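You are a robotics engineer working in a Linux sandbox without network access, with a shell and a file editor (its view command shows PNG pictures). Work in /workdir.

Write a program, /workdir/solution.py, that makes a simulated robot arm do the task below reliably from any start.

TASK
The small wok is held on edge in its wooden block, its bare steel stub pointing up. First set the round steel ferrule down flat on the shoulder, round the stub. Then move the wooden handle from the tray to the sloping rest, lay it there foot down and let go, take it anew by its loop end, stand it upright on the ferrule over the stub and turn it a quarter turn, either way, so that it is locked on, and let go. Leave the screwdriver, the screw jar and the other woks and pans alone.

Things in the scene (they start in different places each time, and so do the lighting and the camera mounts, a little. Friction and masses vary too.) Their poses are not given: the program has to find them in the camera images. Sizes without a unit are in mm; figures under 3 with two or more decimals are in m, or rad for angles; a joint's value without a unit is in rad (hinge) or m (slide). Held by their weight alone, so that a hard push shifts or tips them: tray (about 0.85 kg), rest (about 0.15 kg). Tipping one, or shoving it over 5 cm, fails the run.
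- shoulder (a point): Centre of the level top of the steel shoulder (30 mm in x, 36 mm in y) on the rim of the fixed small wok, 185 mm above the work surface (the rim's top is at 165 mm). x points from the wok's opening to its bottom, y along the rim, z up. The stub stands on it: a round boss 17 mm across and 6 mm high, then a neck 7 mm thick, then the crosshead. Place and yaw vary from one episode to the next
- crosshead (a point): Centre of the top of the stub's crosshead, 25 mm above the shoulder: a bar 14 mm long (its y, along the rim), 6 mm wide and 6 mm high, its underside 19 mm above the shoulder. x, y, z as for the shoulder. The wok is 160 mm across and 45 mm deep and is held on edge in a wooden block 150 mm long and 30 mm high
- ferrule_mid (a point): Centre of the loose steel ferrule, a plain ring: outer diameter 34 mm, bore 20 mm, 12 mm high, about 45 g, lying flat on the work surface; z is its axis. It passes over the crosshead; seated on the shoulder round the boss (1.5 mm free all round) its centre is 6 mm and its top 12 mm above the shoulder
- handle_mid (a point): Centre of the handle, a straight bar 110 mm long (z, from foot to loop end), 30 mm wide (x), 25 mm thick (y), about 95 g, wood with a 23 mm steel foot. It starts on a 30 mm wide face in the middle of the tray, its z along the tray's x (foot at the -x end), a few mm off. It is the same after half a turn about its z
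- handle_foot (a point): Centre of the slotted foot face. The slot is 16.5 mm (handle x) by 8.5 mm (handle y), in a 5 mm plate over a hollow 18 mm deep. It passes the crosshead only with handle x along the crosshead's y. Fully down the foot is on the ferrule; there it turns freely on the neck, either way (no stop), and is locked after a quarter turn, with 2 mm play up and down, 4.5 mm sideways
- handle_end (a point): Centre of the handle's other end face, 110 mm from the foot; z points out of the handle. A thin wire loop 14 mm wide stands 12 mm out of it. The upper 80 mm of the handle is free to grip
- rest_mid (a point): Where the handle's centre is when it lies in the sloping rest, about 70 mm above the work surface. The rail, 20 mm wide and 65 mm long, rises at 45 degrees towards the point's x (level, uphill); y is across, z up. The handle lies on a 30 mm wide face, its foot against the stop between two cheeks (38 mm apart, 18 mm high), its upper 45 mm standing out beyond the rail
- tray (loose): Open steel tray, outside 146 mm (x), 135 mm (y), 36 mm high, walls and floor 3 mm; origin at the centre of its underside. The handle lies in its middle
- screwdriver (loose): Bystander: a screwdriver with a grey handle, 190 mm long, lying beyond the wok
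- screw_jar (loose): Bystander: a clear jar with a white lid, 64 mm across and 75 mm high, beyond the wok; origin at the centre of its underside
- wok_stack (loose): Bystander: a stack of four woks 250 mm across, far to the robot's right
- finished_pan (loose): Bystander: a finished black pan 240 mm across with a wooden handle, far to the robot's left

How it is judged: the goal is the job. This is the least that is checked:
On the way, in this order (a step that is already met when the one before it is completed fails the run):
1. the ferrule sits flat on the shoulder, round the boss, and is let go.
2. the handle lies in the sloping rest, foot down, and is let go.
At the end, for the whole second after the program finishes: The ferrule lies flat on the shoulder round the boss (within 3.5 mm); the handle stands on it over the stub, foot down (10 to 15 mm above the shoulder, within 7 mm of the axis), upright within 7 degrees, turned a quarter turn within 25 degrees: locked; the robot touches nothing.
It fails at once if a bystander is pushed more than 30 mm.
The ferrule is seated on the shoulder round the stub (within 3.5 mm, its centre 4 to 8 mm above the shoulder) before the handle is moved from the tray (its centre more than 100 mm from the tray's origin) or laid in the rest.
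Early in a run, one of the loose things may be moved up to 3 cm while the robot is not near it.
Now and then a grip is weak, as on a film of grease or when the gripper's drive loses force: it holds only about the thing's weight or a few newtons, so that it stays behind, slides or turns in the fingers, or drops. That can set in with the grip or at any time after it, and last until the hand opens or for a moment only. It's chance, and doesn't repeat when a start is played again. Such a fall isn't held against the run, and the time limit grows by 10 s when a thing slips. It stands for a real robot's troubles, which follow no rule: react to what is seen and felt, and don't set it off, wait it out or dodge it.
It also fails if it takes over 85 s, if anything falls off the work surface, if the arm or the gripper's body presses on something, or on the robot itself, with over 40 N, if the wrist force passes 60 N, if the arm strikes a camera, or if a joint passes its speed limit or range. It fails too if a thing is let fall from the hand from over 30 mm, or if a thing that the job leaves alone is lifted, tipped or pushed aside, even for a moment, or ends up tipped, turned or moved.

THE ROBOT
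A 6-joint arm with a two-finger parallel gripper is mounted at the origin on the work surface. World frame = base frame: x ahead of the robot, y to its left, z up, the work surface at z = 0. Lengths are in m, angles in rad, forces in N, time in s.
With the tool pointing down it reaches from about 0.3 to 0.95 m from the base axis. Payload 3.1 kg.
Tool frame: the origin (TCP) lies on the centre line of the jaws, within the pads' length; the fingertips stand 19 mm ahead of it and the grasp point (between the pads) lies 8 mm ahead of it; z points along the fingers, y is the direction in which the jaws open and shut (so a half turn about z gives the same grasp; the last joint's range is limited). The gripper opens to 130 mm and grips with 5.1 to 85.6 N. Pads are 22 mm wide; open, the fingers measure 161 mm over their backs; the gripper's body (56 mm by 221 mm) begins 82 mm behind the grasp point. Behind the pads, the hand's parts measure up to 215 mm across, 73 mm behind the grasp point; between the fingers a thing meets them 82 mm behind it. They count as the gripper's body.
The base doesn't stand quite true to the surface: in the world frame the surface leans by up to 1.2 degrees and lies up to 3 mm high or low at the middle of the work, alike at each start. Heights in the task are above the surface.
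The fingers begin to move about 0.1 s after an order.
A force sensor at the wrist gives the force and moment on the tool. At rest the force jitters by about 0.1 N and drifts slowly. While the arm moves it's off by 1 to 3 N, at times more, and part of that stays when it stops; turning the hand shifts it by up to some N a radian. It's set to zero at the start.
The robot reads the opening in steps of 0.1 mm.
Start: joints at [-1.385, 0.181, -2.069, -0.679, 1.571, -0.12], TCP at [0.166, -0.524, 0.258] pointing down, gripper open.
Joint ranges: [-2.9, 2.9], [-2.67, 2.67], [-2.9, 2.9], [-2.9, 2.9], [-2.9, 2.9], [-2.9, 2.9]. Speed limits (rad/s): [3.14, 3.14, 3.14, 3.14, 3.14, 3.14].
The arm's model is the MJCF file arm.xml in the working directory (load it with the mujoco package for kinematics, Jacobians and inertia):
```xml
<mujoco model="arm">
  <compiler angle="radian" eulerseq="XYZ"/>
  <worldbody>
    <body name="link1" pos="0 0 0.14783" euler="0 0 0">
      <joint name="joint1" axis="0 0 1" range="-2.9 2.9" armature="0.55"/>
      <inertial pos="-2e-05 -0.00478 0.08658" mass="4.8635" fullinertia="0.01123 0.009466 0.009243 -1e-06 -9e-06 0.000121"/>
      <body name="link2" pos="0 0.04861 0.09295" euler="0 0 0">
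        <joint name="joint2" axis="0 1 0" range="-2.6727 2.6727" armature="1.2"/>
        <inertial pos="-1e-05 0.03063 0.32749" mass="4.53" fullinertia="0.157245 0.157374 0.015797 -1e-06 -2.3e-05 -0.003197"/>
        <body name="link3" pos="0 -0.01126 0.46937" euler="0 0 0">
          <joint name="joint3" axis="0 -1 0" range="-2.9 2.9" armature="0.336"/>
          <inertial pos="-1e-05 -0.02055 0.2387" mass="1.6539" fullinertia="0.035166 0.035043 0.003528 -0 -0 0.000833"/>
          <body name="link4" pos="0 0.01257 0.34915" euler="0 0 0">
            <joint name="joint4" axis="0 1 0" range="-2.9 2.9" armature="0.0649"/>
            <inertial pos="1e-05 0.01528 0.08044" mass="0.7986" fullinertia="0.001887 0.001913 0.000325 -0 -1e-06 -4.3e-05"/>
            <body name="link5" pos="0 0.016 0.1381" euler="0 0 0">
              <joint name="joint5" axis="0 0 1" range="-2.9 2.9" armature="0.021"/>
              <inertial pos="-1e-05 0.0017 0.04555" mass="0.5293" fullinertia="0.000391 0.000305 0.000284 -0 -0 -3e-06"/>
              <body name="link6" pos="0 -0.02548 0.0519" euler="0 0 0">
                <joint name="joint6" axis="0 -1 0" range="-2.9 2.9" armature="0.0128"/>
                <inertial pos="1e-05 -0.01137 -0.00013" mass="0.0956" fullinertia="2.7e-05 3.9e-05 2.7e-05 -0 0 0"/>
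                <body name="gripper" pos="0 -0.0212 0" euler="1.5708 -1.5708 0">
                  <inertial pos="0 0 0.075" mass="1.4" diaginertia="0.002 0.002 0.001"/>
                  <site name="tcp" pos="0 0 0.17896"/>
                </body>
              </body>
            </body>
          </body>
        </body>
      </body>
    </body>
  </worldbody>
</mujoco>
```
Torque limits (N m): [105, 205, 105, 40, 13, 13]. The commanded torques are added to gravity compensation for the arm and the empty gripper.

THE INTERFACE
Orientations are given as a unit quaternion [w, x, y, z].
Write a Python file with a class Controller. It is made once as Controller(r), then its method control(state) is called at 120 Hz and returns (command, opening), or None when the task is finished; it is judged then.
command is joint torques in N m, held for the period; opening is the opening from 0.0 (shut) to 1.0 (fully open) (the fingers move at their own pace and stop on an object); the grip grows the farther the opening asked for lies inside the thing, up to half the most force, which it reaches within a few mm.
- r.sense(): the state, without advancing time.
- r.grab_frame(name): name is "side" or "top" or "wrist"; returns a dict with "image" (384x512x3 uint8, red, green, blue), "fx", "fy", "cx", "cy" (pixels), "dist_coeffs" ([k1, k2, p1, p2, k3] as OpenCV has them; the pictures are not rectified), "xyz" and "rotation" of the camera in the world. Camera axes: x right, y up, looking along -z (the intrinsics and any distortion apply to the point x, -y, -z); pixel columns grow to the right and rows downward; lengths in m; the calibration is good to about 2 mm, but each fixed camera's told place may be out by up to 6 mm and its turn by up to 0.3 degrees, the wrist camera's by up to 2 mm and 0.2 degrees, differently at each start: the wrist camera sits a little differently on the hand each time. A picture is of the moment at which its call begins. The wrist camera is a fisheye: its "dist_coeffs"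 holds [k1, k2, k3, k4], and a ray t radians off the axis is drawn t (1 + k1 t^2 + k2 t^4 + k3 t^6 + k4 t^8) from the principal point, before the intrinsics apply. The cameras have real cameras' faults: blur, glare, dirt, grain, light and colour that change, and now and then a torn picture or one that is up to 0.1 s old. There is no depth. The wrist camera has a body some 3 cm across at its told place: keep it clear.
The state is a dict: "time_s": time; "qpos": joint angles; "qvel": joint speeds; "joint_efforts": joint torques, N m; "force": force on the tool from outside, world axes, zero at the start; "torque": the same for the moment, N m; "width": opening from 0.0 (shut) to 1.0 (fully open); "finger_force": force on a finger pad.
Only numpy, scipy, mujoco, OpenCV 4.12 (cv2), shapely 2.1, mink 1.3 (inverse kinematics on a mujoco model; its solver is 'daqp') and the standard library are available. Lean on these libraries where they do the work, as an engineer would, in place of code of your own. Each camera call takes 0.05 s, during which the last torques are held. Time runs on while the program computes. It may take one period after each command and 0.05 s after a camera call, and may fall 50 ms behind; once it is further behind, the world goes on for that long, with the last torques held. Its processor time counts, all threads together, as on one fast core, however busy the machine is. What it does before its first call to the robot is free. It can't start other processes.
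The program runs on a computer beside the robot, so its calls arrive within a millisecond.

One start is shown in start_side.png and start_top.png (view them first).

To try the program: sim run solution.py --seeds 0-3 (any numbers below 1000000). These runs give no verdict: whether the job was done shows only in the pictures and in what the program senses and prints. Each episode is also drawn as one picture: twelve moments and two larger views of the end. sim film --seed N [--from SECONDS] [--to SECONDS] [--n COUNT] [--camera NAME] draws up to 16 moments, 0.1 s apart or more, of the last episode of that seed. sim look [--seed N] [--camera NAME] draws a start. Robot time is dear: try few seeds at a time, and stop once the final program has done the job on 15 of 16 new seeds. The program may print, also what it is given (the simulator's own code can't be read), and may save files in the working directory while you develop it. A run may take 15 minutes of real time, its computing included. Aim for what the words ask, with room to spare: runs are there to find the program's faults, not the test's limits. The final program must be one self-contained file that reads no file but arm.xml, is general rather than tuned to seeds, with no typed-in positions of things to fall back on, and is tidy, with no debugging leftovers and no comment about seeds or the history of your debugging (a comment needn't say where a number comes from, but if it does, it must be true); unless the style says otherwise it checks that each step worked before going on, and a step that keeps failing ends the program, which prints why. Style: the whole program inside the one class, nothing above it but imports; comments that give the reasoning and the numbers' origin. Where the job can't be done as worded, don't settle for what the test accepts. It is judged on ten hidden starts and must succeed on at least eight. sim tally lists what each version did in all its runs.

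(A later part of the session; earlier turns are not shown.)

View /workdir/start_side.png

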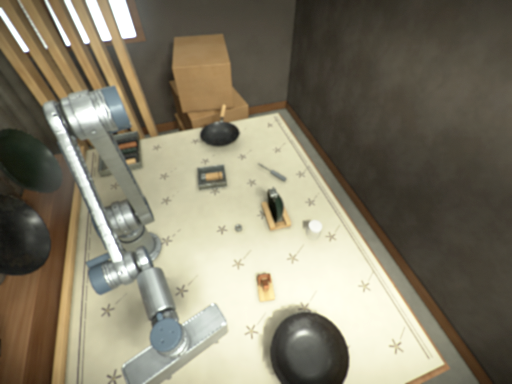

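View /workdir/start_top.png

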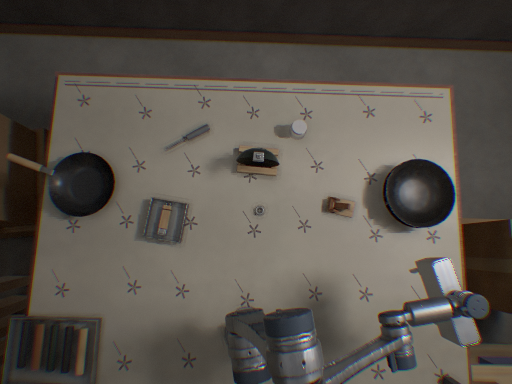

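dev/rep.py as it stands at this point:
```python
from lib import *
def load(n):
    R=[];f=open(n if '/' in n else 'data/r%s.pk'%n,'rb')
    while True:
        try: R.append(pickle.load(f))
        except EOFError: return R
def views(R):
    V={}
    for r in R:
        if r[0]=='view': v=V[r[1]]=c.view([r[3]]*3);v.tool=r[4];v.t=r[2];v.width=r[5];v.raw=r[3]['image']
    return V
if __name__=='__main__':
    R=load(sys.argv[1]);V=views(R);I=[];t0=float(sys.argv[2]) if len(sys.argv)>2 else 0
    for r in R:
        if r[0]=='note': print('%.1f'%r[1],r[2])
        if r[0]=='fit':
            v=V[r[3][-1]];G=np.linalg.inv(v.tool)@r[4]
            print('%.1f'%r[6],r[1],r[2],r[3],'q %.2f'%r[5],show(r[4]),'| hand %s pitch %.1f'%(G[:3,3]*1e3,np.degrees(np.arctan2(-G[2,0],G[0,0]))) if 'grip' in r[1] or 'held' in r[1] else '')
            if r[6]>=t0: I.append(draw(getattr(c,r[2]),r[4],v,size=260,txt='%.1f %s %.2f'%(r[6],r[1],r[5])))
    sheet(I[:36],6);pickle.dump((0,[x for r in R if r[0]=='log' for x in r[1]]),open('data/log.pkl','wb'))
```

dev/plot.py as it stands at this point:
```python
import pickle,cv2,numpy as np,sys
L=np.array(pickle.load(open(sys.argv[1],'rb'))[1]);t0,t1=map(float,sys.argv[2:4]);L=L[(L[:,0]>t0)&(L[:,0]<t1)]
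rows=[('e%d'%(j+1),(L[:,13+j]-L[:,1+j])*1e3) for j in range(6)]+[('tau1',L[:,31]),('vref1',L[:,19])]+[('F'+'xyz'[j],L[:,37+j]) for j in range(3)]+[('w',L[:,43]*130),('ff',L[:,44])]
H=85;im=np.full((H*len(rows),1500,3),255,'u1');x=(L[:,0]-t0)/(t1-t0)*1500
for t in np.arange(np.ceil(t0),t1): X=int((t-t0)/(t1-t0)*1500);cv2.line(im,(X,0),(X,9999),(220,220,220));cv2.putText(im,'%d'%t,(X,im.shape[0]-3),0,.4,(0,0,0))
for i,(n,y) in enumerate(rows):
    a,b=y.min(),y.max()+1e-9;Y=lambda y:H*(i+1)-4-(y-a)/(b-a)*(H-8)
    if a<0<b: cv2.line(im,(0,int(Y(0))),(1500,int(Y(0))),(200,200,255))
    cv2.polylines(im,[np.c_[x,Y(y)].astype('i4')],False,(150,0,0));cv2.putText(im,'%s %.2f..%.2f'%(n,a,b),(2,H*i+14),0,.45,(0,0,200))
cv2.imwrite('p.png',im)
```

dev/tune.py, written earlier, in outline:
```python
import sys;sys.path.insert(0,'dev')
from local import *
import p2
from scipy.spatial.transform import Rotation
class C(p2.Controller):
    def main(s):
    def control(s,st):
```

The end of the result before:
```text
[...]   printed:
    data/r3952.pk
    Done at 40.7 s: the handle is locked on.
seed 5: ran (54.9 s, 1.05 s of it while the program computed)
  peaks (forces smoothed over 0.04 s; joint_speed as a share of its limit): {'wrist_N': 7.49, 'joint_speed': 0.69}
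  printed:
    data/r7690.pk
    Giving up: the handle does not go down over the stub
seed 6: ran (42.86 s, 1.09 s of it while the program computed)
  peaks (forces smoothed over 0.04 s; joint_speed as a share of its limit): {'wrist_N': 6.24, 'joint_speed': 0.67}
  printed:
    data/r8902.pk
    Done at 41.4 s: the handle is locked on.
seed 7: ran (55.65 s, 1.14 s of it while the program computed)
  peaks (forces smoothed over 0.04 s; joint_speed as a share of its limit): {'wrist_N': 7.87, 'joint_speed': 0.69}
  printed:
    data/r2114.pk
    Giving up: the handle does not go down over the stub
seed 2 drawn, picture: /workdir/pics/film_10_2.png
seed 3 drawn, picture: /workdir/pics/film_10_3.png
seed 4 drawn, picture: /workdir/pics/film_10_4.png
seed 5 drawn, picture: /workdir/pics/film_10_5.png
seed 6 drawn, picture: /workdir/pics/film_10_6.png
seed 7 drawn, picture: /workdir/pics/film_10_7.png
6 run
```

```bash
cd /workdir; for n in 7690 2114 4306 3952 8902 0227; do echo == $n; python dev/rep.py $n 19 | grep -v -e find -e rest_shape| tail -n +3 | head -32 | cut -c1-150; cp m.png m_$n.png; done; python dev/plot.py data/log.pkl 20 50
```

View /workdir/m_0227.png

View /workdir/p.png

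View /workdir/m_7690.png

```text
== 7690
5.4 measure_stub wok_shape [1, 2, 3] q 0.75 [628.4  61.2 181.3] [-0.  -0.1 -8.1] 
6.8 measure_stub wok_shape [1, 2, 3, 4] q 0.80 [628.5  61.2 181.2] [-0.1 -0.2 -8.2] 
9.2 pick_ferrule ring [5, 6] q 0.83 [455.8 -16.8   3.6] [-0.  -0.  -8.2] 
10.1 creep True went 5.6 at [456. -17.  17.]
10.6 grasp w 33.2 ff 42.8 grip [ 0.   0.  14.9] pitch 0.0
11.3 check_grip ring [7] q 0.83 [455.  -19.   27.8] [-0.2 -0.6 -8.2] | hand [-0.2  1.6 15.4] pitch 0.7
13.4 check_grip ring [8] q 0.75 [559.2  71.1 224.1] [-0.  -0.1 -8.2] | hand [-0.3  1.7 15.7] pitch 0.8
13.4 seat_ferrule wok_shape [8] q 0.83 [628.5  61.4 181.2] [-0.1 -0.2 -8.2] 
16.1 creep True went 27.9 at [629.3  62.8 204. ]
17.5 seat_ferrule ring [9] q 0.75 [628.6  61.2 188. ] [-0.6 -0.2 -8.2] 
23.8 pick_handle flat_handle [12, 13] q 0.87 [388.9 296.2   6. ] [ -0.   -0.2 -24.9] 
24.7 grasp w 29.7 ff 42.7 grip [ 9.8  0.  10. ] pitch 25.2
25.2 check_grip flat_handle [14] q 0.66 [387.5 295.   54.5] [ -0.    0.5 -25. ] | hand [ 9.7  1.5 11.4] pitch 24.5
27.4 check_grip flat_handle [15] q 0.79 [ 372.3 -257.2  115.7] [   0.   -44.5 -130.2] | hand [ 9.8  1.9 11.5] pitch 24.0
28.5 creep True went 11.0 at [ 382.4 -249.1   77.6]
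29.8 see_in_rest flat_handle [16] q 0.74 [ 371.9 -257.1   70.8] [  -2.3  -44.8 -130.8] 
31.1 take_by_loop_end flat_handle [16, 17] q 0.69 [ 372.4 -256.9   68.3] [  -2.1  -44.2 -130.5] 
32.1 grasp w 29.9 ff 42.1 grip [-0.4  0.  35. ] pitch 89.2
33.3 check_grip flat_handle [18] q 0.70 [ 370.9 -256.9  107. ] [   0.   -46.5 -130.1] | hand [ 1.6  0.9 34.8] pitch 91.5
35.8 check_grip flat_handle [19] q 0.63 [539.6  74.1 273.3] [-168.   -89.8  159.7] | hand [ 1.8  0.5 34.7] pitch 91.7
35.8 stand_on_stub wok_shape [19] q 0.76 [628.6  61.3 181.2] [-0.1 -0.2 -8.2] 
37.5 creep True went 3.7 at [627.8  61.8 297.3]
38.1 creep True went 2.1 at [629.3  61.5 297.1]
38.7 creep True went 1.8 at [626.4  62.  297.3]
39.6 creep True went 2.0 at [627.8  63.3 297.3]
40.5 creep True went 2.1 at [627.7  60.  297.2]
41.6 creep True went 2.0 at [628.8  62.7 297.2]
42.4 creep True went 2.0 at [626.7  60.9 297.3]
43.3 creep True went 1.9 at [626.8  63.1 297.4]
44.6 creep True went 2.2 at [628.6  60.4 297.2]
45.3 creep True went 2.1 at [630.6  61.5 297.1]
46.2 creep True went 1.6 at [625.   62.2 297.4]
== 2114
5.1 measure_stub wok_shape [1, 2, 3] q 0.72 [617.3  71.8 182.3] [ -0.    0.  -11.1] 
6.5 measure_stub wok_shape [1, 2, 3, 4] q 0.70 [617.3  71.8 182. ] [ -0.1   0.1 -11.3] 
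8.6 pick_ferrule ring [5, 6] q 0.76 [459.5  58.7   0.9] [  0.   -0.  -11.3] 
9.6 creep True went 3.9 at [459.7  58.6  15.9]
10.2 grasp w 32.2 ff 42.8 grip [ 0.   0.  16.6] pitch 0.0
10.8 check_grip ring [7] q 0.67 [458.4  57.5  25. ] [ -0.   -0.5 -11.3] | hand [-0.5  1.4 17.1] pitch 0.6
12.5 check_grip ring [8] q 0.80 [548.1  85.7 225.5] [ -0.    0.4 -11.2] | hand [-1.2  1.  16.7] pitch 0.2
12.5 seat_ferrule wok_shape [8] q 0.69 [617.4  71.7 182. ] [ -0.1   0.1 -11.3] 
15.2 creep True went 30.0 at [618.8  72.5 203.7]
16.6 seat_ferrule ring [9] q 0.83 [619.   71.8 186.8] [ -0.6  -1.  -11.3] 
23.2 pick_handle flat_handle [12, 13] q 0.85 [407.4 315.2   6.6] [-0.  -0.1 18.4] 
24.1 grasp w 29.7 ff 42.6 grip [ 9.8  0.  10. ] pitch 25.1
24.7 check_grip flat_handle [14] q 0.83 [406.5 313.9  55.1] [-0.  -0.9 18.4] | hand [ 9.2  0.8 11.6] pitch 25.9
27.4 check_grip flat_handle [15] q 0.74 [ 458.  -291.4  120.3] [   0.   -45.5 -128.1] | hand [ 9.8  0.3 10. ] pitch 26.3
28.7 creep True went 12.8 at [ 465.4 -282.2   77.5]
29.9 see_in_rest flat_handle [16] q 0.75 [ 457.3 -291.8   73.9] [   2.8  -45.  -128. ] 
31.1 take_by_loop_end flat_handle [16, 17] q 0.66 [ 457.5 -291.3   70.4] [   2.8  -44.5 -128.4] 
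32.1 grasp w 29.7 ff 42.7 grip [-0.2  0.  35. ] pitch 89.5
33.3 check_grip flat_handle [18] q 0.74 [ 457.3 -290.1  108.7] [   0.  -47. -128.] | hand [ 0.6  0.7 36.5] pitch 92.0
35.7 check_grip flat_handle [19] q 0.69 [528.8  89.5 273.2] [-176.7  -89.7  165.4] | hand [ 0.7  0.5 37.2] pitch 92.3
35.7 stand_on_stub wok_shape [19] q 0.66 [617.6  71.3 182. ] [ -0.1   0.1 -11.3] 
37.6 creep True went 7.6 at [618.4  72.  296.6]
38.4 creep True went 2.1 at [619.7  71.6 296.5]
39.5 creep True went 1.8 at [616.7  72.3 296.7]
40.2 creep True went 2.1 at [618.4  73.7 296.6]
41.5 creep True went 2.0 at [618.   70.4 296.6]
42.6 creep True went 2.1 at [619.2  72.8 296.5]
43.8 creep True went 1.9 at [617.   71.  296.6]
44.7 creep True went 2.0 at [617.2  73.3 296.7]
45.9 creep True went 2.2 at [619.   70.6 296.5]
46.5 creep True went 2.2 at [621.1  71.7 296.4]
47.4 creep True went 1.6 at [615.4  72.5 296.8]
== 4306
5.3 measure_stub wok_shape [1, 2, 3] q 0.68 [587.8   5.1 183.5] [-0.1  0.   3.7] 
6.1 measure_stub wok_shape [1, 2, 3, 4] q 0.67 [587.9   5.  183. ] [-0.1  0.1  3.7] 
8.6 pick_ferrule ring [5, 6] q 0.76 [410.9  29.8   1.3] [ 0.  -0.   3.7] 
9.6 creep True went 4.3 at [411.   29.7  16. ]
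10.2 grasp w 32.2 ff 42.8 grip [ 0.   0.  16.2] pitch 0.0
11.0 check_grip ring [7] q 0.60 [410.9  28.1  27.1] [-0.   0.4  3.6] | hand [ 0.1  1.7 15.3] pitch -0.4
12.8 check_grip ring [8] q 0.79 [517.4   0.7 225.8] [-0.  -1.   3.6] | hand [-0.5  1.4 15.6] pitch 0.7
12.8 seat_ferrule wok_shape [8] q 0.75 [587.3   5.1 183. ] [-0.1  0.1  3.7] 
15.4 creep True went 28.8 at [588.5   6.4 204.6]
16.8 seat_ferrule ring [9] q 0.92 [588.9   5.4 189. ] [-0.3 -0.7  3.7] 
23.1 pick_handle flat_handle [12, 13] q 0.89 [388.9 293.8   7.5] [ -0.   -0.2 -17.7] 
24.0 grasp w 29.7 ff 42.7 grip [ 9.8  0.  10. ] pitch 25.2
24.6 check_grip flat_handle [14] q 0.64 [388.5 292.7  58.2] [ -0.   -1.5 -17.7] | hand [9.4 1.  9.2] pitch 26.5
26.8 check_grip flat_handle [15] q 0.86 [ 428.3 -327.8  118.6] [  -0.   -45.9 -117.1] | hand [9.5 1.1 9.6] pitch 27.4
28.1 creep True went 11.9 at [ 435.5 -317.2   78.8]
29.3 see_in_rest flat_handle [16] q 0.82 [ 427.7 -328.9   73. ] [   0.1  -45.1 -117.2] 
30.6 take_by_loop_end flat_handle [16, 17] q 0.76 [ 427.8 -328.7   71.3] [   0.2  -44.9 -117.3] 
31.6 grasp w 29.7 ff 42.7 grip [-0.1  0.  35. ] pitch 89.9
32.8 check_grip flat_handle [18] q 0.88 [ 426.8 -327.7  111.9] [   0.1  -43.4 -117.3] | hand [-0.4  1.4 34.6] pitch 88.4
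35.2 check_grip flat_handle [19] q 0.78 [497.7  -0.7 274.2] [ 35.8 -89.9 -32.2] | hand [-1.2  1.  36. ] pitch 88.4
35.2 stand_on_stub wok_shape [19] q 0.77 [588.7   5.1 183. ] [-0.1  0.1  3.7] 
37.5 creep True went 19.0 at [588.1   6.1 285. ]
39.6 creep True went 0.8 at [589.2   5.9 285. ]
40.7 lock flat_handle [20] q 0.67 [588.2   7.1 252.5] [112.6 -89.4 161. ] 
== 3952
5.8 measure_stub wok_shape [1, 2, 3] q 0.82 [635.   32.5 181.5] [  0.1  -0.4 -16.7] 
7.2 measure_stub wok_shape [1, 2, 3, 4] q 0.83 [635.   32.5 181.4] [  0.1  -0.6 -16.9] 
9.4 pick_ferrule ring [5, 6] q 0.69 [449.2 100.5  -2.5] [ -0.   -0.  -16.9] 
10.4 creep True went 1.4 at [449.5 100.1  15.1]
10.9 grasp w 32.5 ff 42.8 grip [ 0.   0.  19.1] pitch 0.0
11.6 check_grip ring [7] q 0.67 [448.1  99.4  22. ] [ -0.    0.1 -16.9] | hand [-0.4  1.2 19.3] pitch -0.0
13.2 check_grip ring [8] q 0.64 [568.   53.6 224.5] [ -0.    0.1 -17. ] | hand [-0.5  0.6 19.2] pitch -0.0
13.2 seat_ferrule wok_shape [8] q 0.85 [635.   32.5 181.4] [  0.1  -0.6 -16.9] 
16.0 creep True went 31.1 at [636.   32.9 204.5]
17.4 seat_ferrule ring [9] q 0.88 [636.1  31.9 188.9] [  0.   -0.7 -16.9] 
23.2 pick_handle flat_handle [12, 13] q 0.83 [440.7 291.9   7.1] [ -0.   -0.2 -19. ] 
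24.1 grasp w 29.7 ff 42.6 grip [ 9.8  0.  10. ] pitch 25.2
24.7 check_grip flat_handle [14] q 0.76 [440.3 291.   57.1] [ -0.   -1.3 -19. ] | hand [9.7 0.9 9.8] pitch 26.3
26.9 check_grip flat_handle [15] q 0.71 [ 439.  -293.4  116.9] [   0.   -39.2 -119.2] | hand [ 9.8  1.3 10.5] pitch 20.4
28.4 creep True went 8.5 at [ 447.1 -282.6   79.9]
29.6 see_in_rest flat_handle [16] q 0.71 [ 438.5 -293.9   72.3] [   0.6  -45.3 -120.1] 
30.9 take_by_loop_end flat_handle [16, 17] q 0.75 [ 438.7 -293.7   69.3] [   0.6  -45.2 -120. ] 
31.9 grasp w 29.9 ff 42.4 grip [ 0.1  0.  35. ] pitch 90.2
33.1 check_grip flat_handle [18] q 0.79 [ 438.1 -292.2  110.3] [   0.1  -43.4 -119.2] | hand [-0.8  1.  34.4] pitch 88.4
35.3 check_grip flat_handle [19] q 0.65 [548.4  58.6 273.4] [  5.2 -89.  -22.2] | hand [-1.2  1.3 34.5] pitch 87.5
35.3 stand_on_stub wok_shape [19] q 0.72 [635.4  32.6 181.4] [  0.1  -0.6 -16.9] 
37.5 creep True went 16.8 at [635.3  33.7 284.2]
39.6 creep True went 0.6 at [634.4  32.9 284.4]
40.7 lock flat_handle [20] q 0.68 [635.7  36.5 251. ] [-90.6 -87.4 163.6] 
== 8902
5.4 measure_stub wok_shape [1, 2, 3] q 0.65 [612.4  15.1 184.2] [-0.1 -0.2 -5.2] 
6.8 measure_stub wok_shape [1, 2, 3, 4] q 0.66 [612.4  15.1 184.3] [-0.1 -0.4 -5. ] 
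9.3 pick_ferrule ring [5, 6] q 0.59 [403.7 -69.5   3.4] [ 0. -0. -5.] 
10.2 creep True went 5.1 at [403.7 -69.7  17.3]
10.8 grasp w 32.2 ff 42.8 grip [-0.   0.  15.4] pitch 0.0
11.6 check_grip ring [7] q 0.73 [403.6 -71.9  28.2] [-0.2 -0.8 -5. ] | hand [ 0.1  2.  15.6] pitch 0.8
13.5 check_grip ring [8] q 0.57 [542.3  20.4 227.7] [-0.1  0.7 -4.9] | hand [ 0.   2.5 15.3] pitch 0.2
13.5 seat_ferrule wok_shape [8] q 0.67 [612.5  15.2 184.3] [-0.1 -0.4 -5. ] 
16.1 creep True went 30.0 at [612.7  17.  204.6]
17.6 seat_ferrule ring [9] q 0.74 [613.3  15.4 191.7] [ 0.  -0.5 -5. ] 
23.2 pick_handle flat_handle [12, 13] q 0.78 [475.4 312.5   9.1] [-0.  -0.2 -8.9] 
24.2 grasp w 29.7 ff 42.6 grip [ 9.8  0.  10. ] pitch 25.2
24.8 check_grip flat_handle [14] q 0.65 [475.5 310.8  58.4] [-0.  -1.5 -8.9] | hand [10.5  1.6 10.2] pitch 26.5
27.2 check_grip flat_handle [15] q 0.58 [ 422.9 -326.6  121.3] [  -0.1  -44.8 -101.9] | hand [10.4  1.5  8.9] pitch 26.3
28.5 creep True went 11.8 at [ 427.2 -315.    79.1]
29.8 see_in_rest flat_handle [16] q 0.63 [ 422.5 -327.9   75.2] [  -0.1  -45.  -101.6] 
31.1 take_by_loop_end flat_handle [16, 17] q 0.53 [ 422.4 -327.6   76.8] [   0.3  -44.4 -102.3] 
32.1 grasp w 29.7 ff 42.6 grip [-0.3  0.  35. ] pitch 89.4
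33.3 check_grip flat_handle [18] q 0.53 [ 420.7 -328.5  116.2] [   0.   -47.4 -102. ] | hand [ 1.2  1.6 34.2] pitch 92.4
35.8 check_grip flat_handle [19] q 0.55 [522.1  22.9 276. ] [-174.   -89.6  169. ] | hand [ 0.2  1.  35. ] pitch 92.8
35.8 stand_on_stub wok_shape [19] q 0.71 [612.7  15.  184.3] [-0.1 -0.4 -5. ] 
37.9 creep True went 14.7 at [614.2  16.  289.6]
40.1 creep True went 1.2 at [611.8  18.1 289.2]
41.4 lock flat_handle [20] q 0.47 [613.4  20.3 252.4] [-92.3 -89.6 177.3] 
== 0227
5.7 measure_stub wok_shape [1, 2, 3] q 0.73 [595.3  11.3 181.6] [ -0.1   0.1 -15.8] 
6.5 measure_stub wok_shape [1, 2, 3, 4] q 0.79 [595.4  11.3 181.8] [ -0.3   0.1 -15.5] 
8.6 pick_ferrule ring [5, 6] q 0.76 [457.1  35.3   2.9] [  0.    0.  -15.5] 
9.5 creep True went 5.7 at [457.2  35.2  16.2]
10.1 grasp w 32.2 ff 42.8 grip [ 0.   0.  14.8] pitch -0.0
10.7 check_grip ring [7] q 0.66 [455.4  34.1  26.9] [ -0.   -1.2 -15.5] | hand [-0.9  1.5 15.5] pitch 1.3
12.3 check_grip ring [8] q 0.60 [527.7  29.9 224.3] [ -0.    0.  -15.5] | hand [-1.1  1.7 16.1] pitch 1.3
12.3 seat_ferrule wok_shape [8] q 0.91 [595.5  11.2 181.8] [ -0.3   0.1 -15.5] 
15.0 creep True went 28.2 at [597.3  12.6 204.5]
16.4 seat_ferrule ring [9] q 0.89 [595.9  11.3 190.3] [ -0.3   0.1 -15.5] 
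22.4 pick_handle flat_handle [12, 13] q 0.69 [438.3 312.8   6.6] [ -0.   -0.1 -25. ] 
23.3 grasp w 29.7 ff 42.7 grip [ 9.8  0.  10. ] pitch 25.1
30.1 pick_handle flat_handle [17, 18] q 0.72 [437.8 311.7   7.1] [ -0.   -0.1 -25.2] 
31.0 grasp w 29.7 ff 42.7 grip [ 9.8  0.  10. ] pitch 25.1
31.6 check_grip flat_handle [19] q 0.66 [438.  309.8  56.9] [ -0.    1.4 -25.3] | hand [10.7  1.5  9.6] pitch 23.6
33.9 check_grip flat_handle [20] q 0.75 [ 402.4 -255.3  116.8] [   0.   -45.4 -133.8] | hand [10.9  1.6  9.9] pitch 24.1
35.3 creep True went 11.6 at [ 413.  -247.3   76.3]
36.5 see_in_rest flat_handle [21] q 0.66 [ 401.5 -254.8   72.8] [  -1.5  -44.7 -135.5] 
37.7 take_by_loop_end flat_handle [21, 22] q 0.61 [ 402.2 -254.5   68.9] [  -2.1  -43.7 -134.4] 
38.8 grasp w 30.0 ff 42.0 grip [-0.6  0.  35. ] pitch 88.7
40.0 check_grip flat_handle [23] q 0.60 [ 401.8 -253.7  108.1] [   0.1  -46.7 -133.8] | hand [-0.1  0.6 35.4] pitch 91.7
42.4 check_grip flat_handle [24] q 0.49 [508.8  35.  274.1] [-66.  -90.   50.5] | hand [ 0.3  0.6 35. ] pitch 91.6
42.4 stand_on_stub wok_shape [24] q 0.80 [595.6  10.8 181.8] [ -0.3   0.1 -15.5] 
44.2 creep True went 6.2 at [596.5  11.7 295.5]
44.8 creep True went 2.1 at [597.7  11.2 295.4]
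45.8 creep True went 1.8 at [594.7  12.2 295.6]
46.5 creep True went 2.0 at [596.6  13.3 295.6]
47.7 creep True went 2.1 at [595.8  10.1 295.4]
49.0 creep True went 2.0 at [597.3  12.5 295.5]
49.8 creep True went 2.0 at [595.1  11.  295.5]
50.7 creep True went 1.9 at [595.3  13.  295.6]
52.0 creep True went 2.2 at [597.1  10.3 295.4]
```

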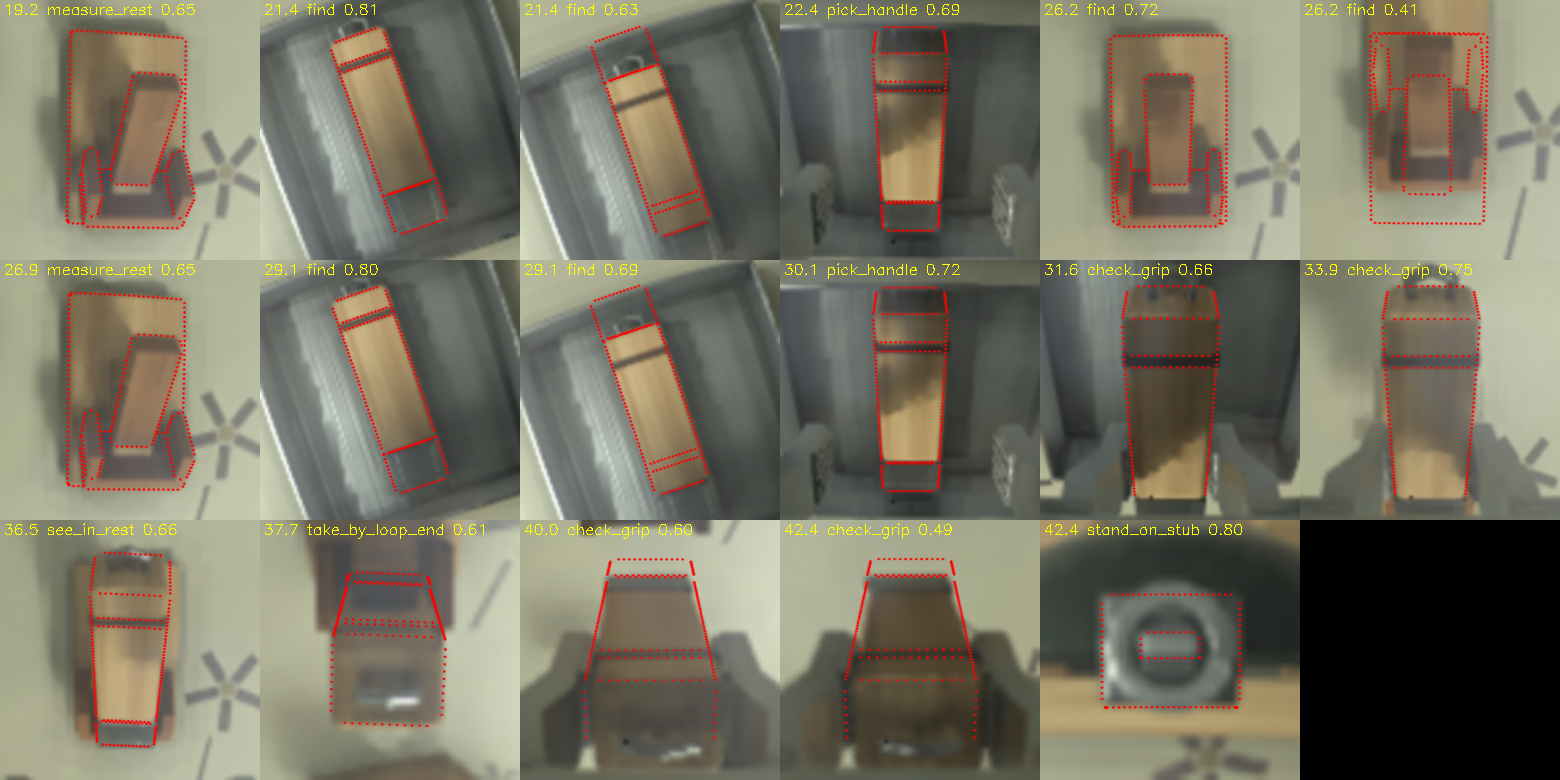

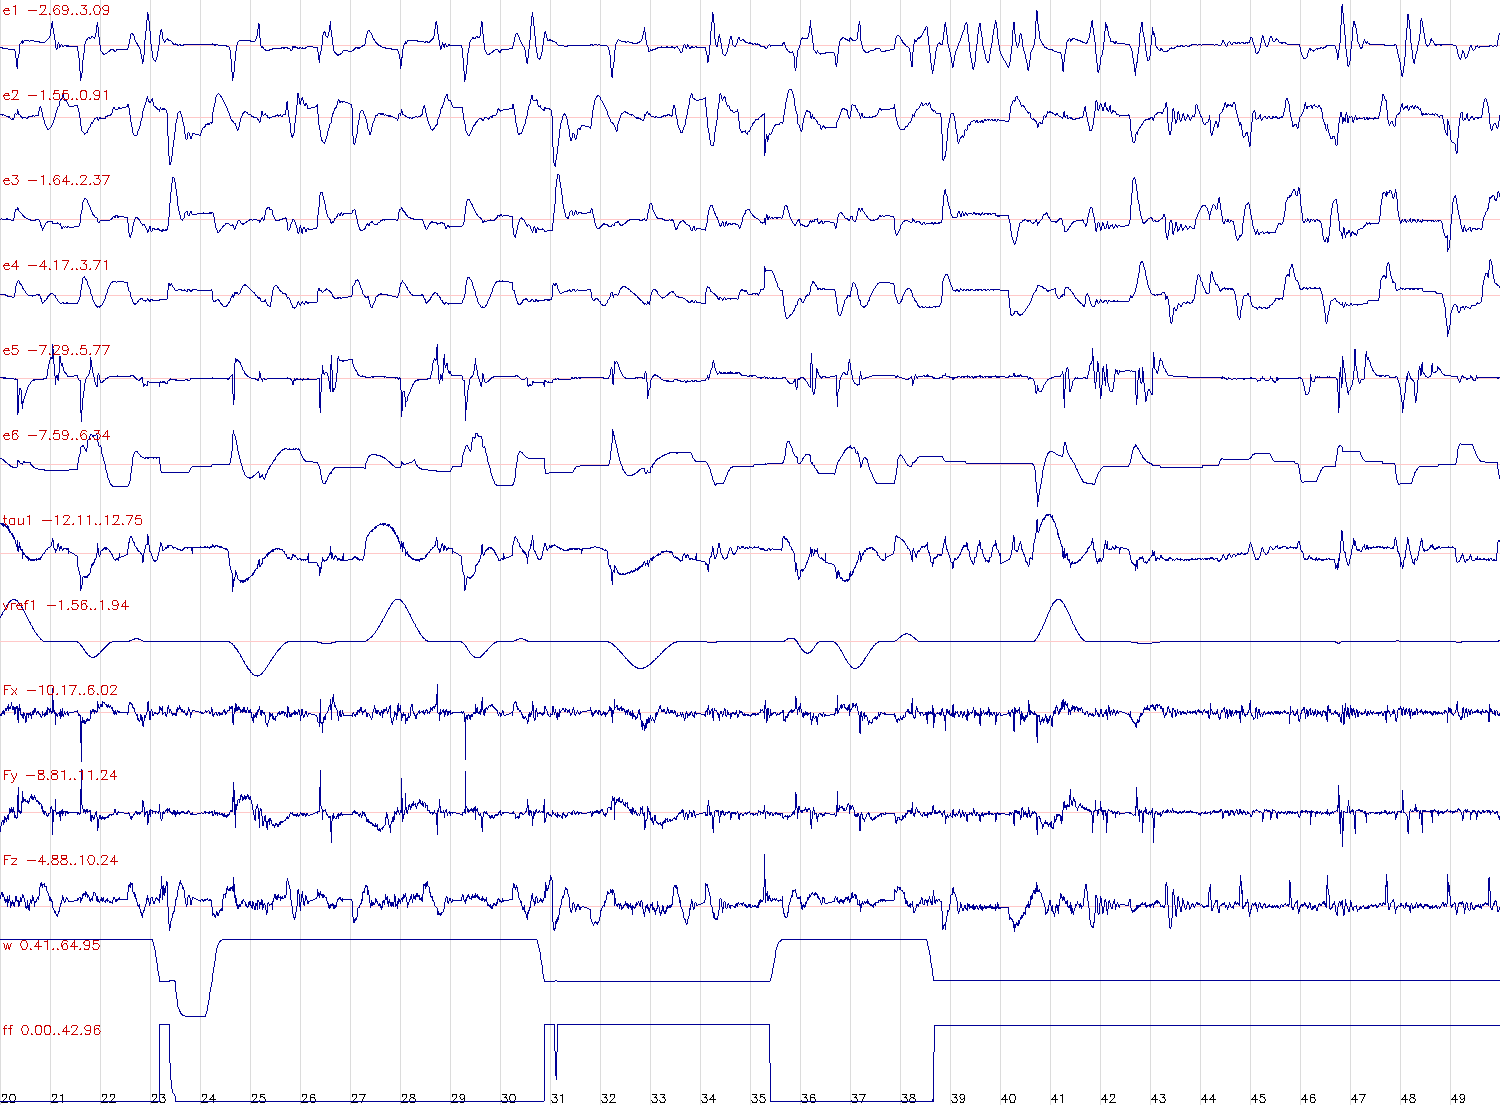

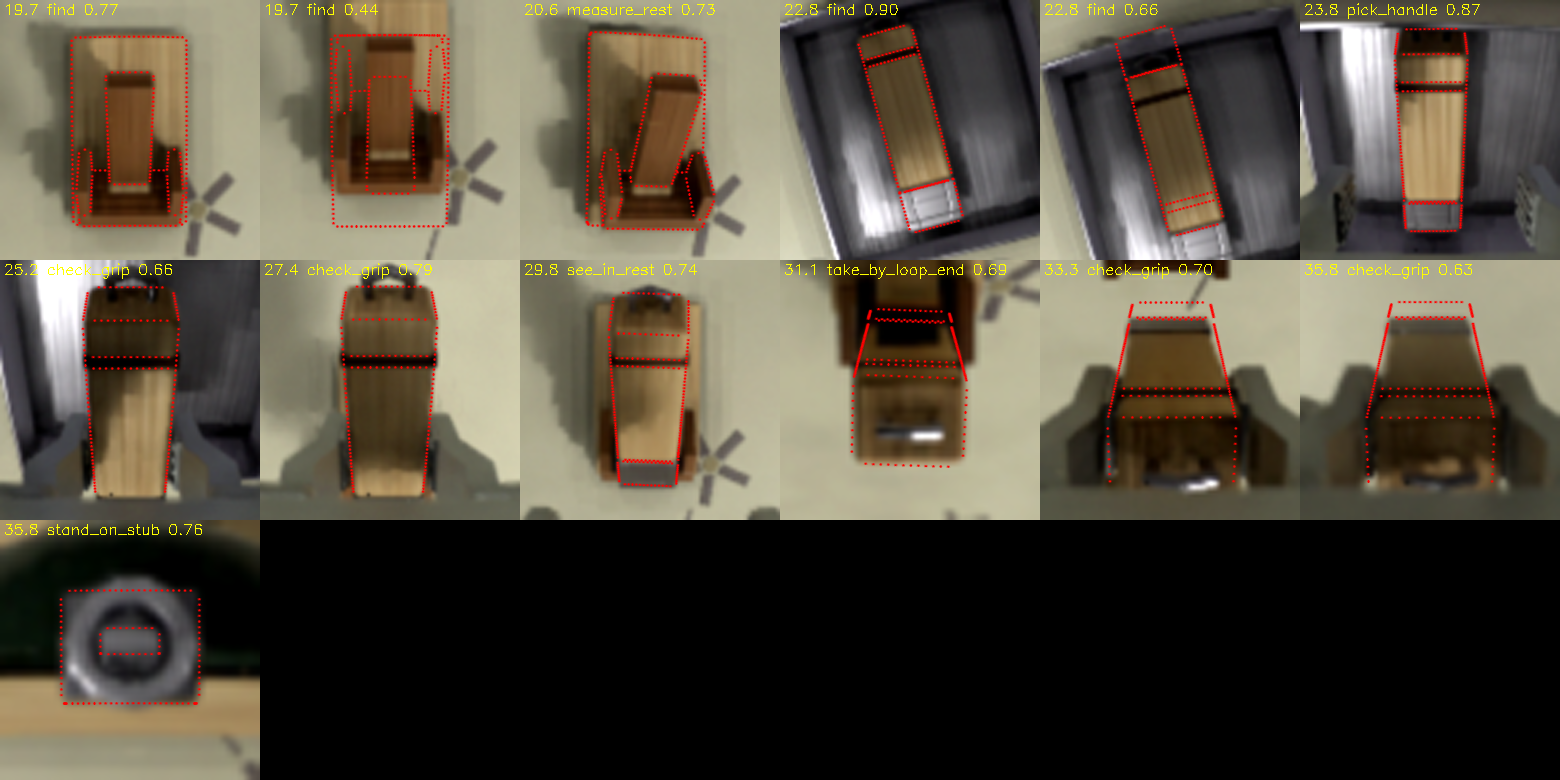

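```bash
cd /workdir; cat > dev/ff.py <<'E'
from rep import *
for n in sys.argv[1:]:
    L=np.array([x for r in load(n) if r[0]=='log' for x in r[1]]);ff=L[:,44];print('==',n)
    i=0
    while i<len(L):
        if ff[i]>1:
            j=i
            while j<len(L) and ff[j:j+40].max()>1: j+=1
            seg=ff[i+6:j-4];print(' %.1f-%.1f'%(L[i,0],L[j-1,0]),'ff min %.1f at %.2f'%(seg.min(),L[i+6+seg.argmin(),0]),'end %.1f'%seg[-1],'w %.1f..%.1f'%(L[i+6:j-4,43].min()*130,L[i+6:j-4,43].max()*130)) if len(seg) else 0;i=j
        i+=1
E
python dev/ff.py 7151 0227 7690 2114 4306 3952 8902
python - <<'E'
import sys;sys.path.insert(0,'dev')
from rep import *
np.set_printoptions(precision=2)
L=np.array([x for r in load('0227') if r[0]=='log' for x in r[1]])
for a,b in ((23.25,23.55),(30.98,31.15)):
  for r in L[(L[:,0]>a)&(L[:,0]<b)]: print('%.3f z %.1f'%(r[0],c.tool(r[1:7])[2,3]*1e3),r[37:40],'%.1f %.1f'%(r[43]*130,r[44]))
E
cat > dev/tune2.py <<'E'
import sys;sys.path.insert(0,'dev')
from tune import *
import itertools
from multiprocessing import Pool
def K(kp,kd,kl,ki,fe,fc):
    f=lambda a,b:np.array([a,b,b,b,a,b],float)
    return dict(kp=f(kp,3500),kd=f(kd,115),kl=f(kl,60),ki=f(ki,8),fe=f(fe,.3),fc=f(fc,.85),e0=.0005)
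if __name__=='__main__':
  G=[(kp,kd,kl,ki,fe,.85) for kp in (1500,2500,3500) for kd,kl in ((115,60),(170,60),(170,120),(110,120)) for ki in (2,4,8) for fe in (0,.3)]
  P=((1,.25),(.75,.1),(1,.05),(.6,.2))
  R=np.array(Pool(4).starmap(run,[(K(*g),*p) for g in G for p in P])).reshape(len(G),len(P),-1)
  for i in list(np.argsort(R[:,:,1].mean(1)+R[:,:,0].mean(1)*.5+R[:,:,3].mean(1)*.5)[:14])+[G.index((3500,115,60,8,.3,.85))]: print(G[i],*R[i,:,:4].round(2))
E
OMP_NUM_THREADS=1 python dev/tune2.py
```

```text
== 7151
 9.2-13.6 ff min 42.8 at 11.57 end 42.8 w 32.9..32.9
 21.8-26.0 ff min 42.7 at 23.66 end 42.7 w 29.7..29.7
 29.4-36.2 ff min 30.8 at 31.43 end 30.9 w 29.7..29.7
== 0227
 9.9-15.1 ff min 42.8 at 11.81 end 42.8 w 32.2..32.2
 23.2-23.5 ff min 4.2 at 23.47 end 4.2 w 29.7..29.9
 30.9-35.4 ff min 12.1 at 31.13 end 42.8 w 29.7..29.9
 38.7-60.5 ff min 42.0 at 54.70 end 42.0 w 30.0..30.0
== 7690
 10.5-16.2 ff min 42.8 at 12.51 end 42.8 w 33.2..33.2
 24.6-28.6 ff min 23.3 at 25.17 end 42.8 w 29.7..29.9
 32.0-53.6 ff min 42.1 at 47.38 end 42.1 w 29.9..30.0
== 2114
 10.0-15.3 ff min 42.8 at 11.59 end 42.8 w 32.2..32.2
 24.0-28.8 ff min 42.6 at 26.05 end 42.6 w 29.7..29.7
 32.0-54.3 ff min 42.7 at 34.52 end 42.7 w 29.7..29.7
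== 4306
 10.0-15.5 ff min 42.8 at 12.28 end 42.8 w 32.2..32.2
 23.9-28.2 ff min 42.7 at 25.78 end 42.7 w 29.7..29.7
 31.4-39.7 ff min 42.6 at 34.03 end 42.7 w 29.7..29.7
== 3952
 10.8-16.1 ff min 42.8 at 13.64 end 42.8 w 32.5..32.5
 24.0-28.5 ff min 12.0 at 26.02 end 42.8 w 29.7..29.9
 31.8-39.7 ff min 42.3 at 37.51 end 42.3 w 29.9..29.9
== 8902
 10.6-16.3 ff min 42.8 at 16.14 end 42.8 w 32.2..32.2
 24.1-28.6 ff min 42.6 at 26.02 end 42.6 w 29.7..29.7
 32.0-40.2 ff min 42.6 at 34.48 end 42.6 w 29.7..29.7
23.258 z 20.1 [-0.33  0.02  3.77] 29.7 42.7
23.267 z 20.1 [-0.28  0.23  4.1 ] 29.7 42.7
23.275 z 20.1 [-0.17 -0.35  2.44] 29.7 42.7
23.283 z 20.1 [ 0.09 -0.24  2.12] 29.7 42.7
23.292 z 20.1 [-0.02 -0.01  3.4 ] 29.7 42.7
23.300 z 20.1 [0.03 0.09 3.63] 29.7 42.7
23.308 z 20.1 [-0.21  0.47  2.69] 29.7 42.7
23.317 z 20.1 [-0.38  0.23  3.74] 29.7 42.7
23.325 z 20.1 [-0.8   0.38  4.17] 29.7 42.7
23.333 z 20.1 [-0.46  0.72  4.91] 29.7 42.7
23.342 z 20.1 [-0.11  0.55  4.65] 29.7 42.7
23.350 z 20.1 [0.07 0.01 4.25] 29.7 42.7
23.358 z 20.1 [0.97 0.85 1.58] 29.7 42.7
23.367 z 20.2 [ 1.42  0.6  -1.64] 29.7 42.7
23.375 z 20.3 [ 1.39  0.45 -2.73] 29.7 42.7
23.383 z 20.6 [ 0.47  0.92 -4.09] 29.7 42.8
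23.392 z 21.1 [ 0.16  0.35 -4.73] 29.7 32.0
23.400 z 21.8 [ 0.05  0.25 -4.27] 29.9 24.0
23.408 z 22.6 [ 0.48 -0.11 -4.1 ] 29.9 18.0
23.417 z 23.6 [ 0.6   0.16 -3.36] 29.9 13.5
23.425 z 24.7 [ 0.13 -0.11 -2.67] 29.9 10.2
23.433 z 26.0 [ 0.04 -0.35 -2.7 ] 29.9 7.6
23.442 z 27.5 [-0.36 -0.72 -2.03] 29.9 6.1
23.450 z 29.0 [-0.18 -0.35 -1.58] 29.9 5.1
23.458 z 30.7 [-0.51 -0.05 -1.49] 29.9 4.6
23.467 z 32.5 [-0.4  -0.25 -1.4 ] 29.9 4.2
23.475 z 34.3 [-0.15  0.52 -1.05] 29.9 4.0
23.483 z 36.3 [-0.16  0.46 -1.09] 29.9 3.8
23.492 z 38.3 [-0.33 -0.25 -0.22] 29.7 3.6
23.500 z 40.4 [-0.27 -0.82  0.2 ] 29.3 2.7
23.508 z 42.5 [-0.12 -1.22  0.89] 26.6 0.0
23.517 z 44.7 [-0.53  0.09  1.29] 22.3 0.0
23.525 z 46.8 [-0.61 -0.01  1.54] 18.7 0.0
23.533 z 48.9 [ 0.73 -0.59  1.34] 15.7 0.0
23.542 z 51.0 [0.13 0.43 2.17] 13.2 0.0
30.983 z 20.6 [-0.73 -0.69  4.87] 29.7 42.7
30.992 z 20.6 [-0.77 -0.76  4.71] 29.7 42.7
31.000 z 20.6 [-0.55 -0.54  5.5 ] 29.7 42.7
31.008 z 20.6 [-0.78 -0.82  5.96] 29.7 42.7
31.017 z 20.6 [-0.22 -0.91  5.13] 29.7 42.7
31.025 z 20.6 [-0.46 -1.16  5.18] 29.7 42.7
31.033 z 20.6 [-0.49 -0.93  5.63] 29.7 42.7
31.042 z 20.6 [-0.36 -0.68  4.83] 29.7 42.7
31.050 z 20.6 [0.91 0.46 0.9 ] 29.7 42.7
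31.058 z 20.6 [ 1.38  0.25 -2.38] 29.7 42.7
31.067 z 20.8 [ 1.33 -0.05 -3.52] 29.7 42.7
31.075 z 21.1 [ 0.32  0.02 -4.47] 29.7 42.7
31.083 z 21.6 [-0.04 -0.48 -4.76] 29.7 42.8
31.092 z 22.3 [-0.33 -0.66 -4.48] 29.7 32.1
31.100 z 23.1 [ 0.08 -0.69 -4.32] 29.9 24.0
31.108 z 24.1 [ 0.35 -0.96 -3.77] 29.9 18.3
31.117 z 25.2 [ 0.62 -0.37 -3.03] 29.9 15.2
31.125 z 26.5 [-0.71 -0.89 -3.46] 29.9 13.3
31.133 z 27.9 [-0.62 -1.13 -3.09] 29.9 12.1
31.142 z 29.4 [-1.5  -1.31 -2.15] 29.7 42.9
(3500, 170, 120, 8, 0.3, 0.85) [0.23 0.16 0.24 0.05] [0.3  0.16 0.23 0.23] [0.34 0.16 0.24 0.24] [0.24 0.15 0.24 0.27]
(3500, 110, 120, 8, 0.3, 0.85) [0.23 0.15 0.24 0.06] [0.29 0.15 0.22 0.3 ] [0.28 0.17 0.3  0.28] [0.28 0.14 0.22 0.3 ]
(3500, 170, 60, 8, 0.3, 0.85) [0.25 0.16 0.22 0.05] [0.27 0.17 0.38 0.28] [0.31 0.2  0.33 0.27] [0.33 0.13 0.22 0.28]
(3500, 110, 120, 8, 0, 0.85) [0.24 0.17 0.29 0.05] [0.28 0.2  0.34 0.26] [0.36 0.17 0.3  0.23] [0.28 0.15 0.23 0.28]
(2500, 115, 60, 8, 0.3, 0.85) [0.26 0.16 0.23 0.05] [0.29 0.17 0.22 0.23] [0.46 0.19 0.32 0.19] [0.29 0.15 0.23 0.26]
(3500, 170, 60, 4, 0.3, 0.85) [0.26 0.19 0.24 0.05] [0.26 0.18 0.23 0.25] [0.46 0.18 0.28 0.21] [0.21 0.16 0.24 0.27]
(3500, 115, 60, 4, 0.3, 0.85) [0.24 0.17 0.24 0.06] [0.26 0.2  0.35 0.25] [0.36 0.18 0.26 0.22] [0.28 0.17 0.25 0.27]
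(2500, 110, 120, 8, 0.3, 0.85) [0.23 0.17 0.28 0.05] [0.32 0.19 0.28 0.25] [0.46 0.19 0.26 0.22] [0.22 0.16 0.26 0.27]
(3500, 110, 120, 4, 0.3, 0.85) [0.26 0.17 0.23 0.05] [0.23 0.18 0.23 0.3 ] [0.38 0.2  0.26 0.25] [0.25 0.17 0.23 0.26]
(3500, 115, 60, 8, 0, 0.85) [0.26 0.17 0.22 0.06] [0.26 0.18 0.23 0.27] [0.32 0.2  0.44 0.28] [0.34 0.15 0.22 0.28]
(3500, 115, 60, 8, 0.3, 0.85) [0.21 0.15 0.22 0.09] [0.31 0.18 0.23 0.33] [0.23 0.22 0.57 0.31] [0.37 0.14 0.22 0.3 ]
(2500, 170, 60, 8, 0.3, 0.85) [0.24 0.19 0.29 0.05] [0.34 0.22 0.34 0.24] [0.47 0.2  0.34 0.2 ] [0.2  0.17 0.3  0.23]
(3500, 170, 120, 4, 0.3, 0.85) [0.3  0.19 0.22 0.05] [0.31 0.19 0.25 0.25] [0.44 0.21 0.26 0.23] [0.21 0.15 0.22 0.26]
(3500, 115, 60, 4, 0, 0.85) [0.29 0.19 0.27 0.05] [0.34 0.2  0.25 0.23] [0.52 0.21 0.31 0.25] [0.19 0.18 0.27 0.24]
(3500, 115, 60, 8, 0.3, 0.85) [0.21 0.15 0.22 0.09] [0.31 0.18 0.23 0.33] [0.23 0.22 0.57 0.31] [0.37 0.14 0.22 0.3 ]
```

```bash
cd /workdir; cat > dev/ringtest.py <<'E'
from rep import *
np.set_printoptions(precision=2)
D=[]
for n in '7151 0227 7690 2114 4306 3952 8902'.split():
    R=load(n);V=views(R);F=[r for r in R if r[0]=='fit'];N=[r for r in R if r[0]=='note']
    stub=[f for f in F if f[1]=='measure_stub'][-1][4];z=[float(x[2].replace(']','').split()[-1]) for x in N[:3:2]]
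    D.append((V,F,stub,z))
def ring(ro,ri,rad,bottom):
    s=c.shape([((10.4,-2.6,-5.8),(16.0,2.6,5.8),c.turn('z',a),c.STEEL,0,0) for a in np.arange(20)*np.pi/10],[(0,)*10])
    rows=[]
    for r,out,cnt in ((ro,1,50),(ri,-1,36)):
        for a in np.arange(cnt)*2*np.pi/cnt:
            co,si=np.cos(a),np.sin(a)
            rows.append([(r-out*rad)*co/1e3,(r-out*rad)*si/1e3,.006,-si,co,0,0,0,1,0,0,1,0,1])
            if bottom: rows.append([r*co/1e3,r*si/1e3,-.006,-si,co,0,0,0,-1,out*co,out*si,0,rad/1e3,0])
    rows=np.array(rows);s.point,s.tangent,s.n1,s.n2,s.radius,s.crease,s.polarity=rows[:,:3],rows[:,3:6],rows[:,6:9],rows[:,9:12],rows[:,12:13],rows[:,13]>0,rows[:,0]*0
    return s
for p in [(16.4,10.2,0,0),(16.4,10.2,0,1),(16.7,10,.3,1),(16.7,9.8,.5,1),(17,10,.5,1),(16.7,10,0,1),(16.7,10,0,0),(16.2,10.5,0,0)]:
    s=ring(*p);O=[];I=[]
    for V,F,stub,z in D:
        f=[f for f in F if f[1]=='pick_ferrule'][0];P,q=c.fit(s,f[4],[V[i] for i in f[3]],c.on_surface(yaw=1e-4),(3,2,1.5,1.5))
        dz=stub[2,3]*1e3-(z[1]-21.2)  # camera z offset
        ez=P[2,3]*1e3-(z[0]-19.4+6+dz);P0=P.copy();P0[2,3]-=ez/1e3
        o=[ez,q]
        for g in [g for g in F if g[1]=='check_grip' and g[2]=='ring']:
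            v=V[g[3][0]];G=np.linalg.inv(v.tool)@g[4];G[2,3]=(z[0]+1.5)/1e3-P0[2,3];G[:3,:3]=np.diag([1,-1,-1]);Q,q=c.fit(s,v.tool@G,[v],[.003,.003,.0003,.003,.04,.003]);G=np.linalg.inv(v.tool)@Q;o+=[G[0,3]*1e3,q];I.append(draw(s,Q,v))
        O.append(o)
    print(p,np.mean(O,0),np.std(O,0))
    if p==(16.7,10,.3,1): sheet(I)
E
python dev/ringtest.py
```

View /workdir/m.png

```text
(16.4, 10.2, 0, 0) [-0.8   0.73  0.01  0.69 -0.22  0.68] [1.37 0.07 0.7  0.07 0.64 0.09]
(16.4, 10.2, 0, 1) [-0.35  0.72 -0.1   0.72 -0.22  0.74] [1.6  0.06 0.69 0.08 0.64 0.07]
(16.7, 10, 0.3, 1) [-0.28  0.71 -0.21  0.72 -0.33  0.75] [1.44 0.06 0.68 0.08 0.64 0.07]
(16.7, 9.8, 0.5, 1) [ 0.27  0.71 -0.23  0.73 -0.38  0.75] [1.22 0.04 0.67 0.07 0.64 0.08]
(17, 10, 0.5, 1) [-0.64  0.7  -0.29  0.71 -0.4   0.74] [1.35 0.06 0.67 0.07 0.65 0.06]
(16.7, 10, 0, 1) [-0.76  0.67 -0.29  0.71 -0.31  0.74] [2.01 0.08 0.69 0.08 0.64 0.07]
(16.7, 10, 0, 0) [-1.4   0.69  0.06  0.68 -0.04  0.65] [1.75 0.08 0.67 0.11 0.64 0.09]
(16.2, 10.5, 0, 0) [-0.7   0.76 -0.02  0.7  -0.32  0.67] [1.14 0.06 0.7  0.06 0.67 0.07]
```

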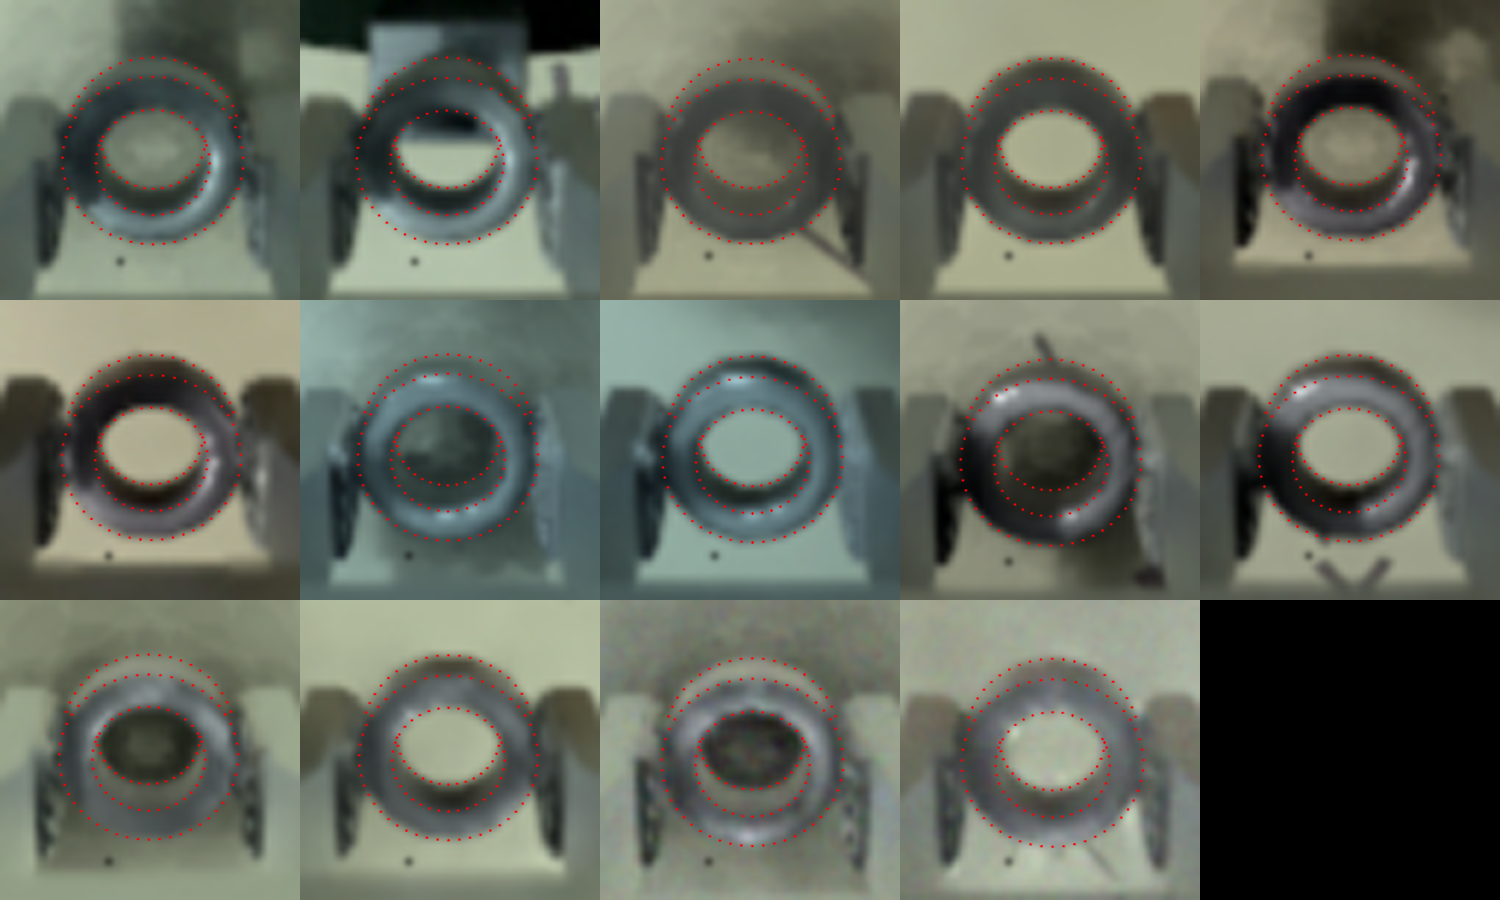

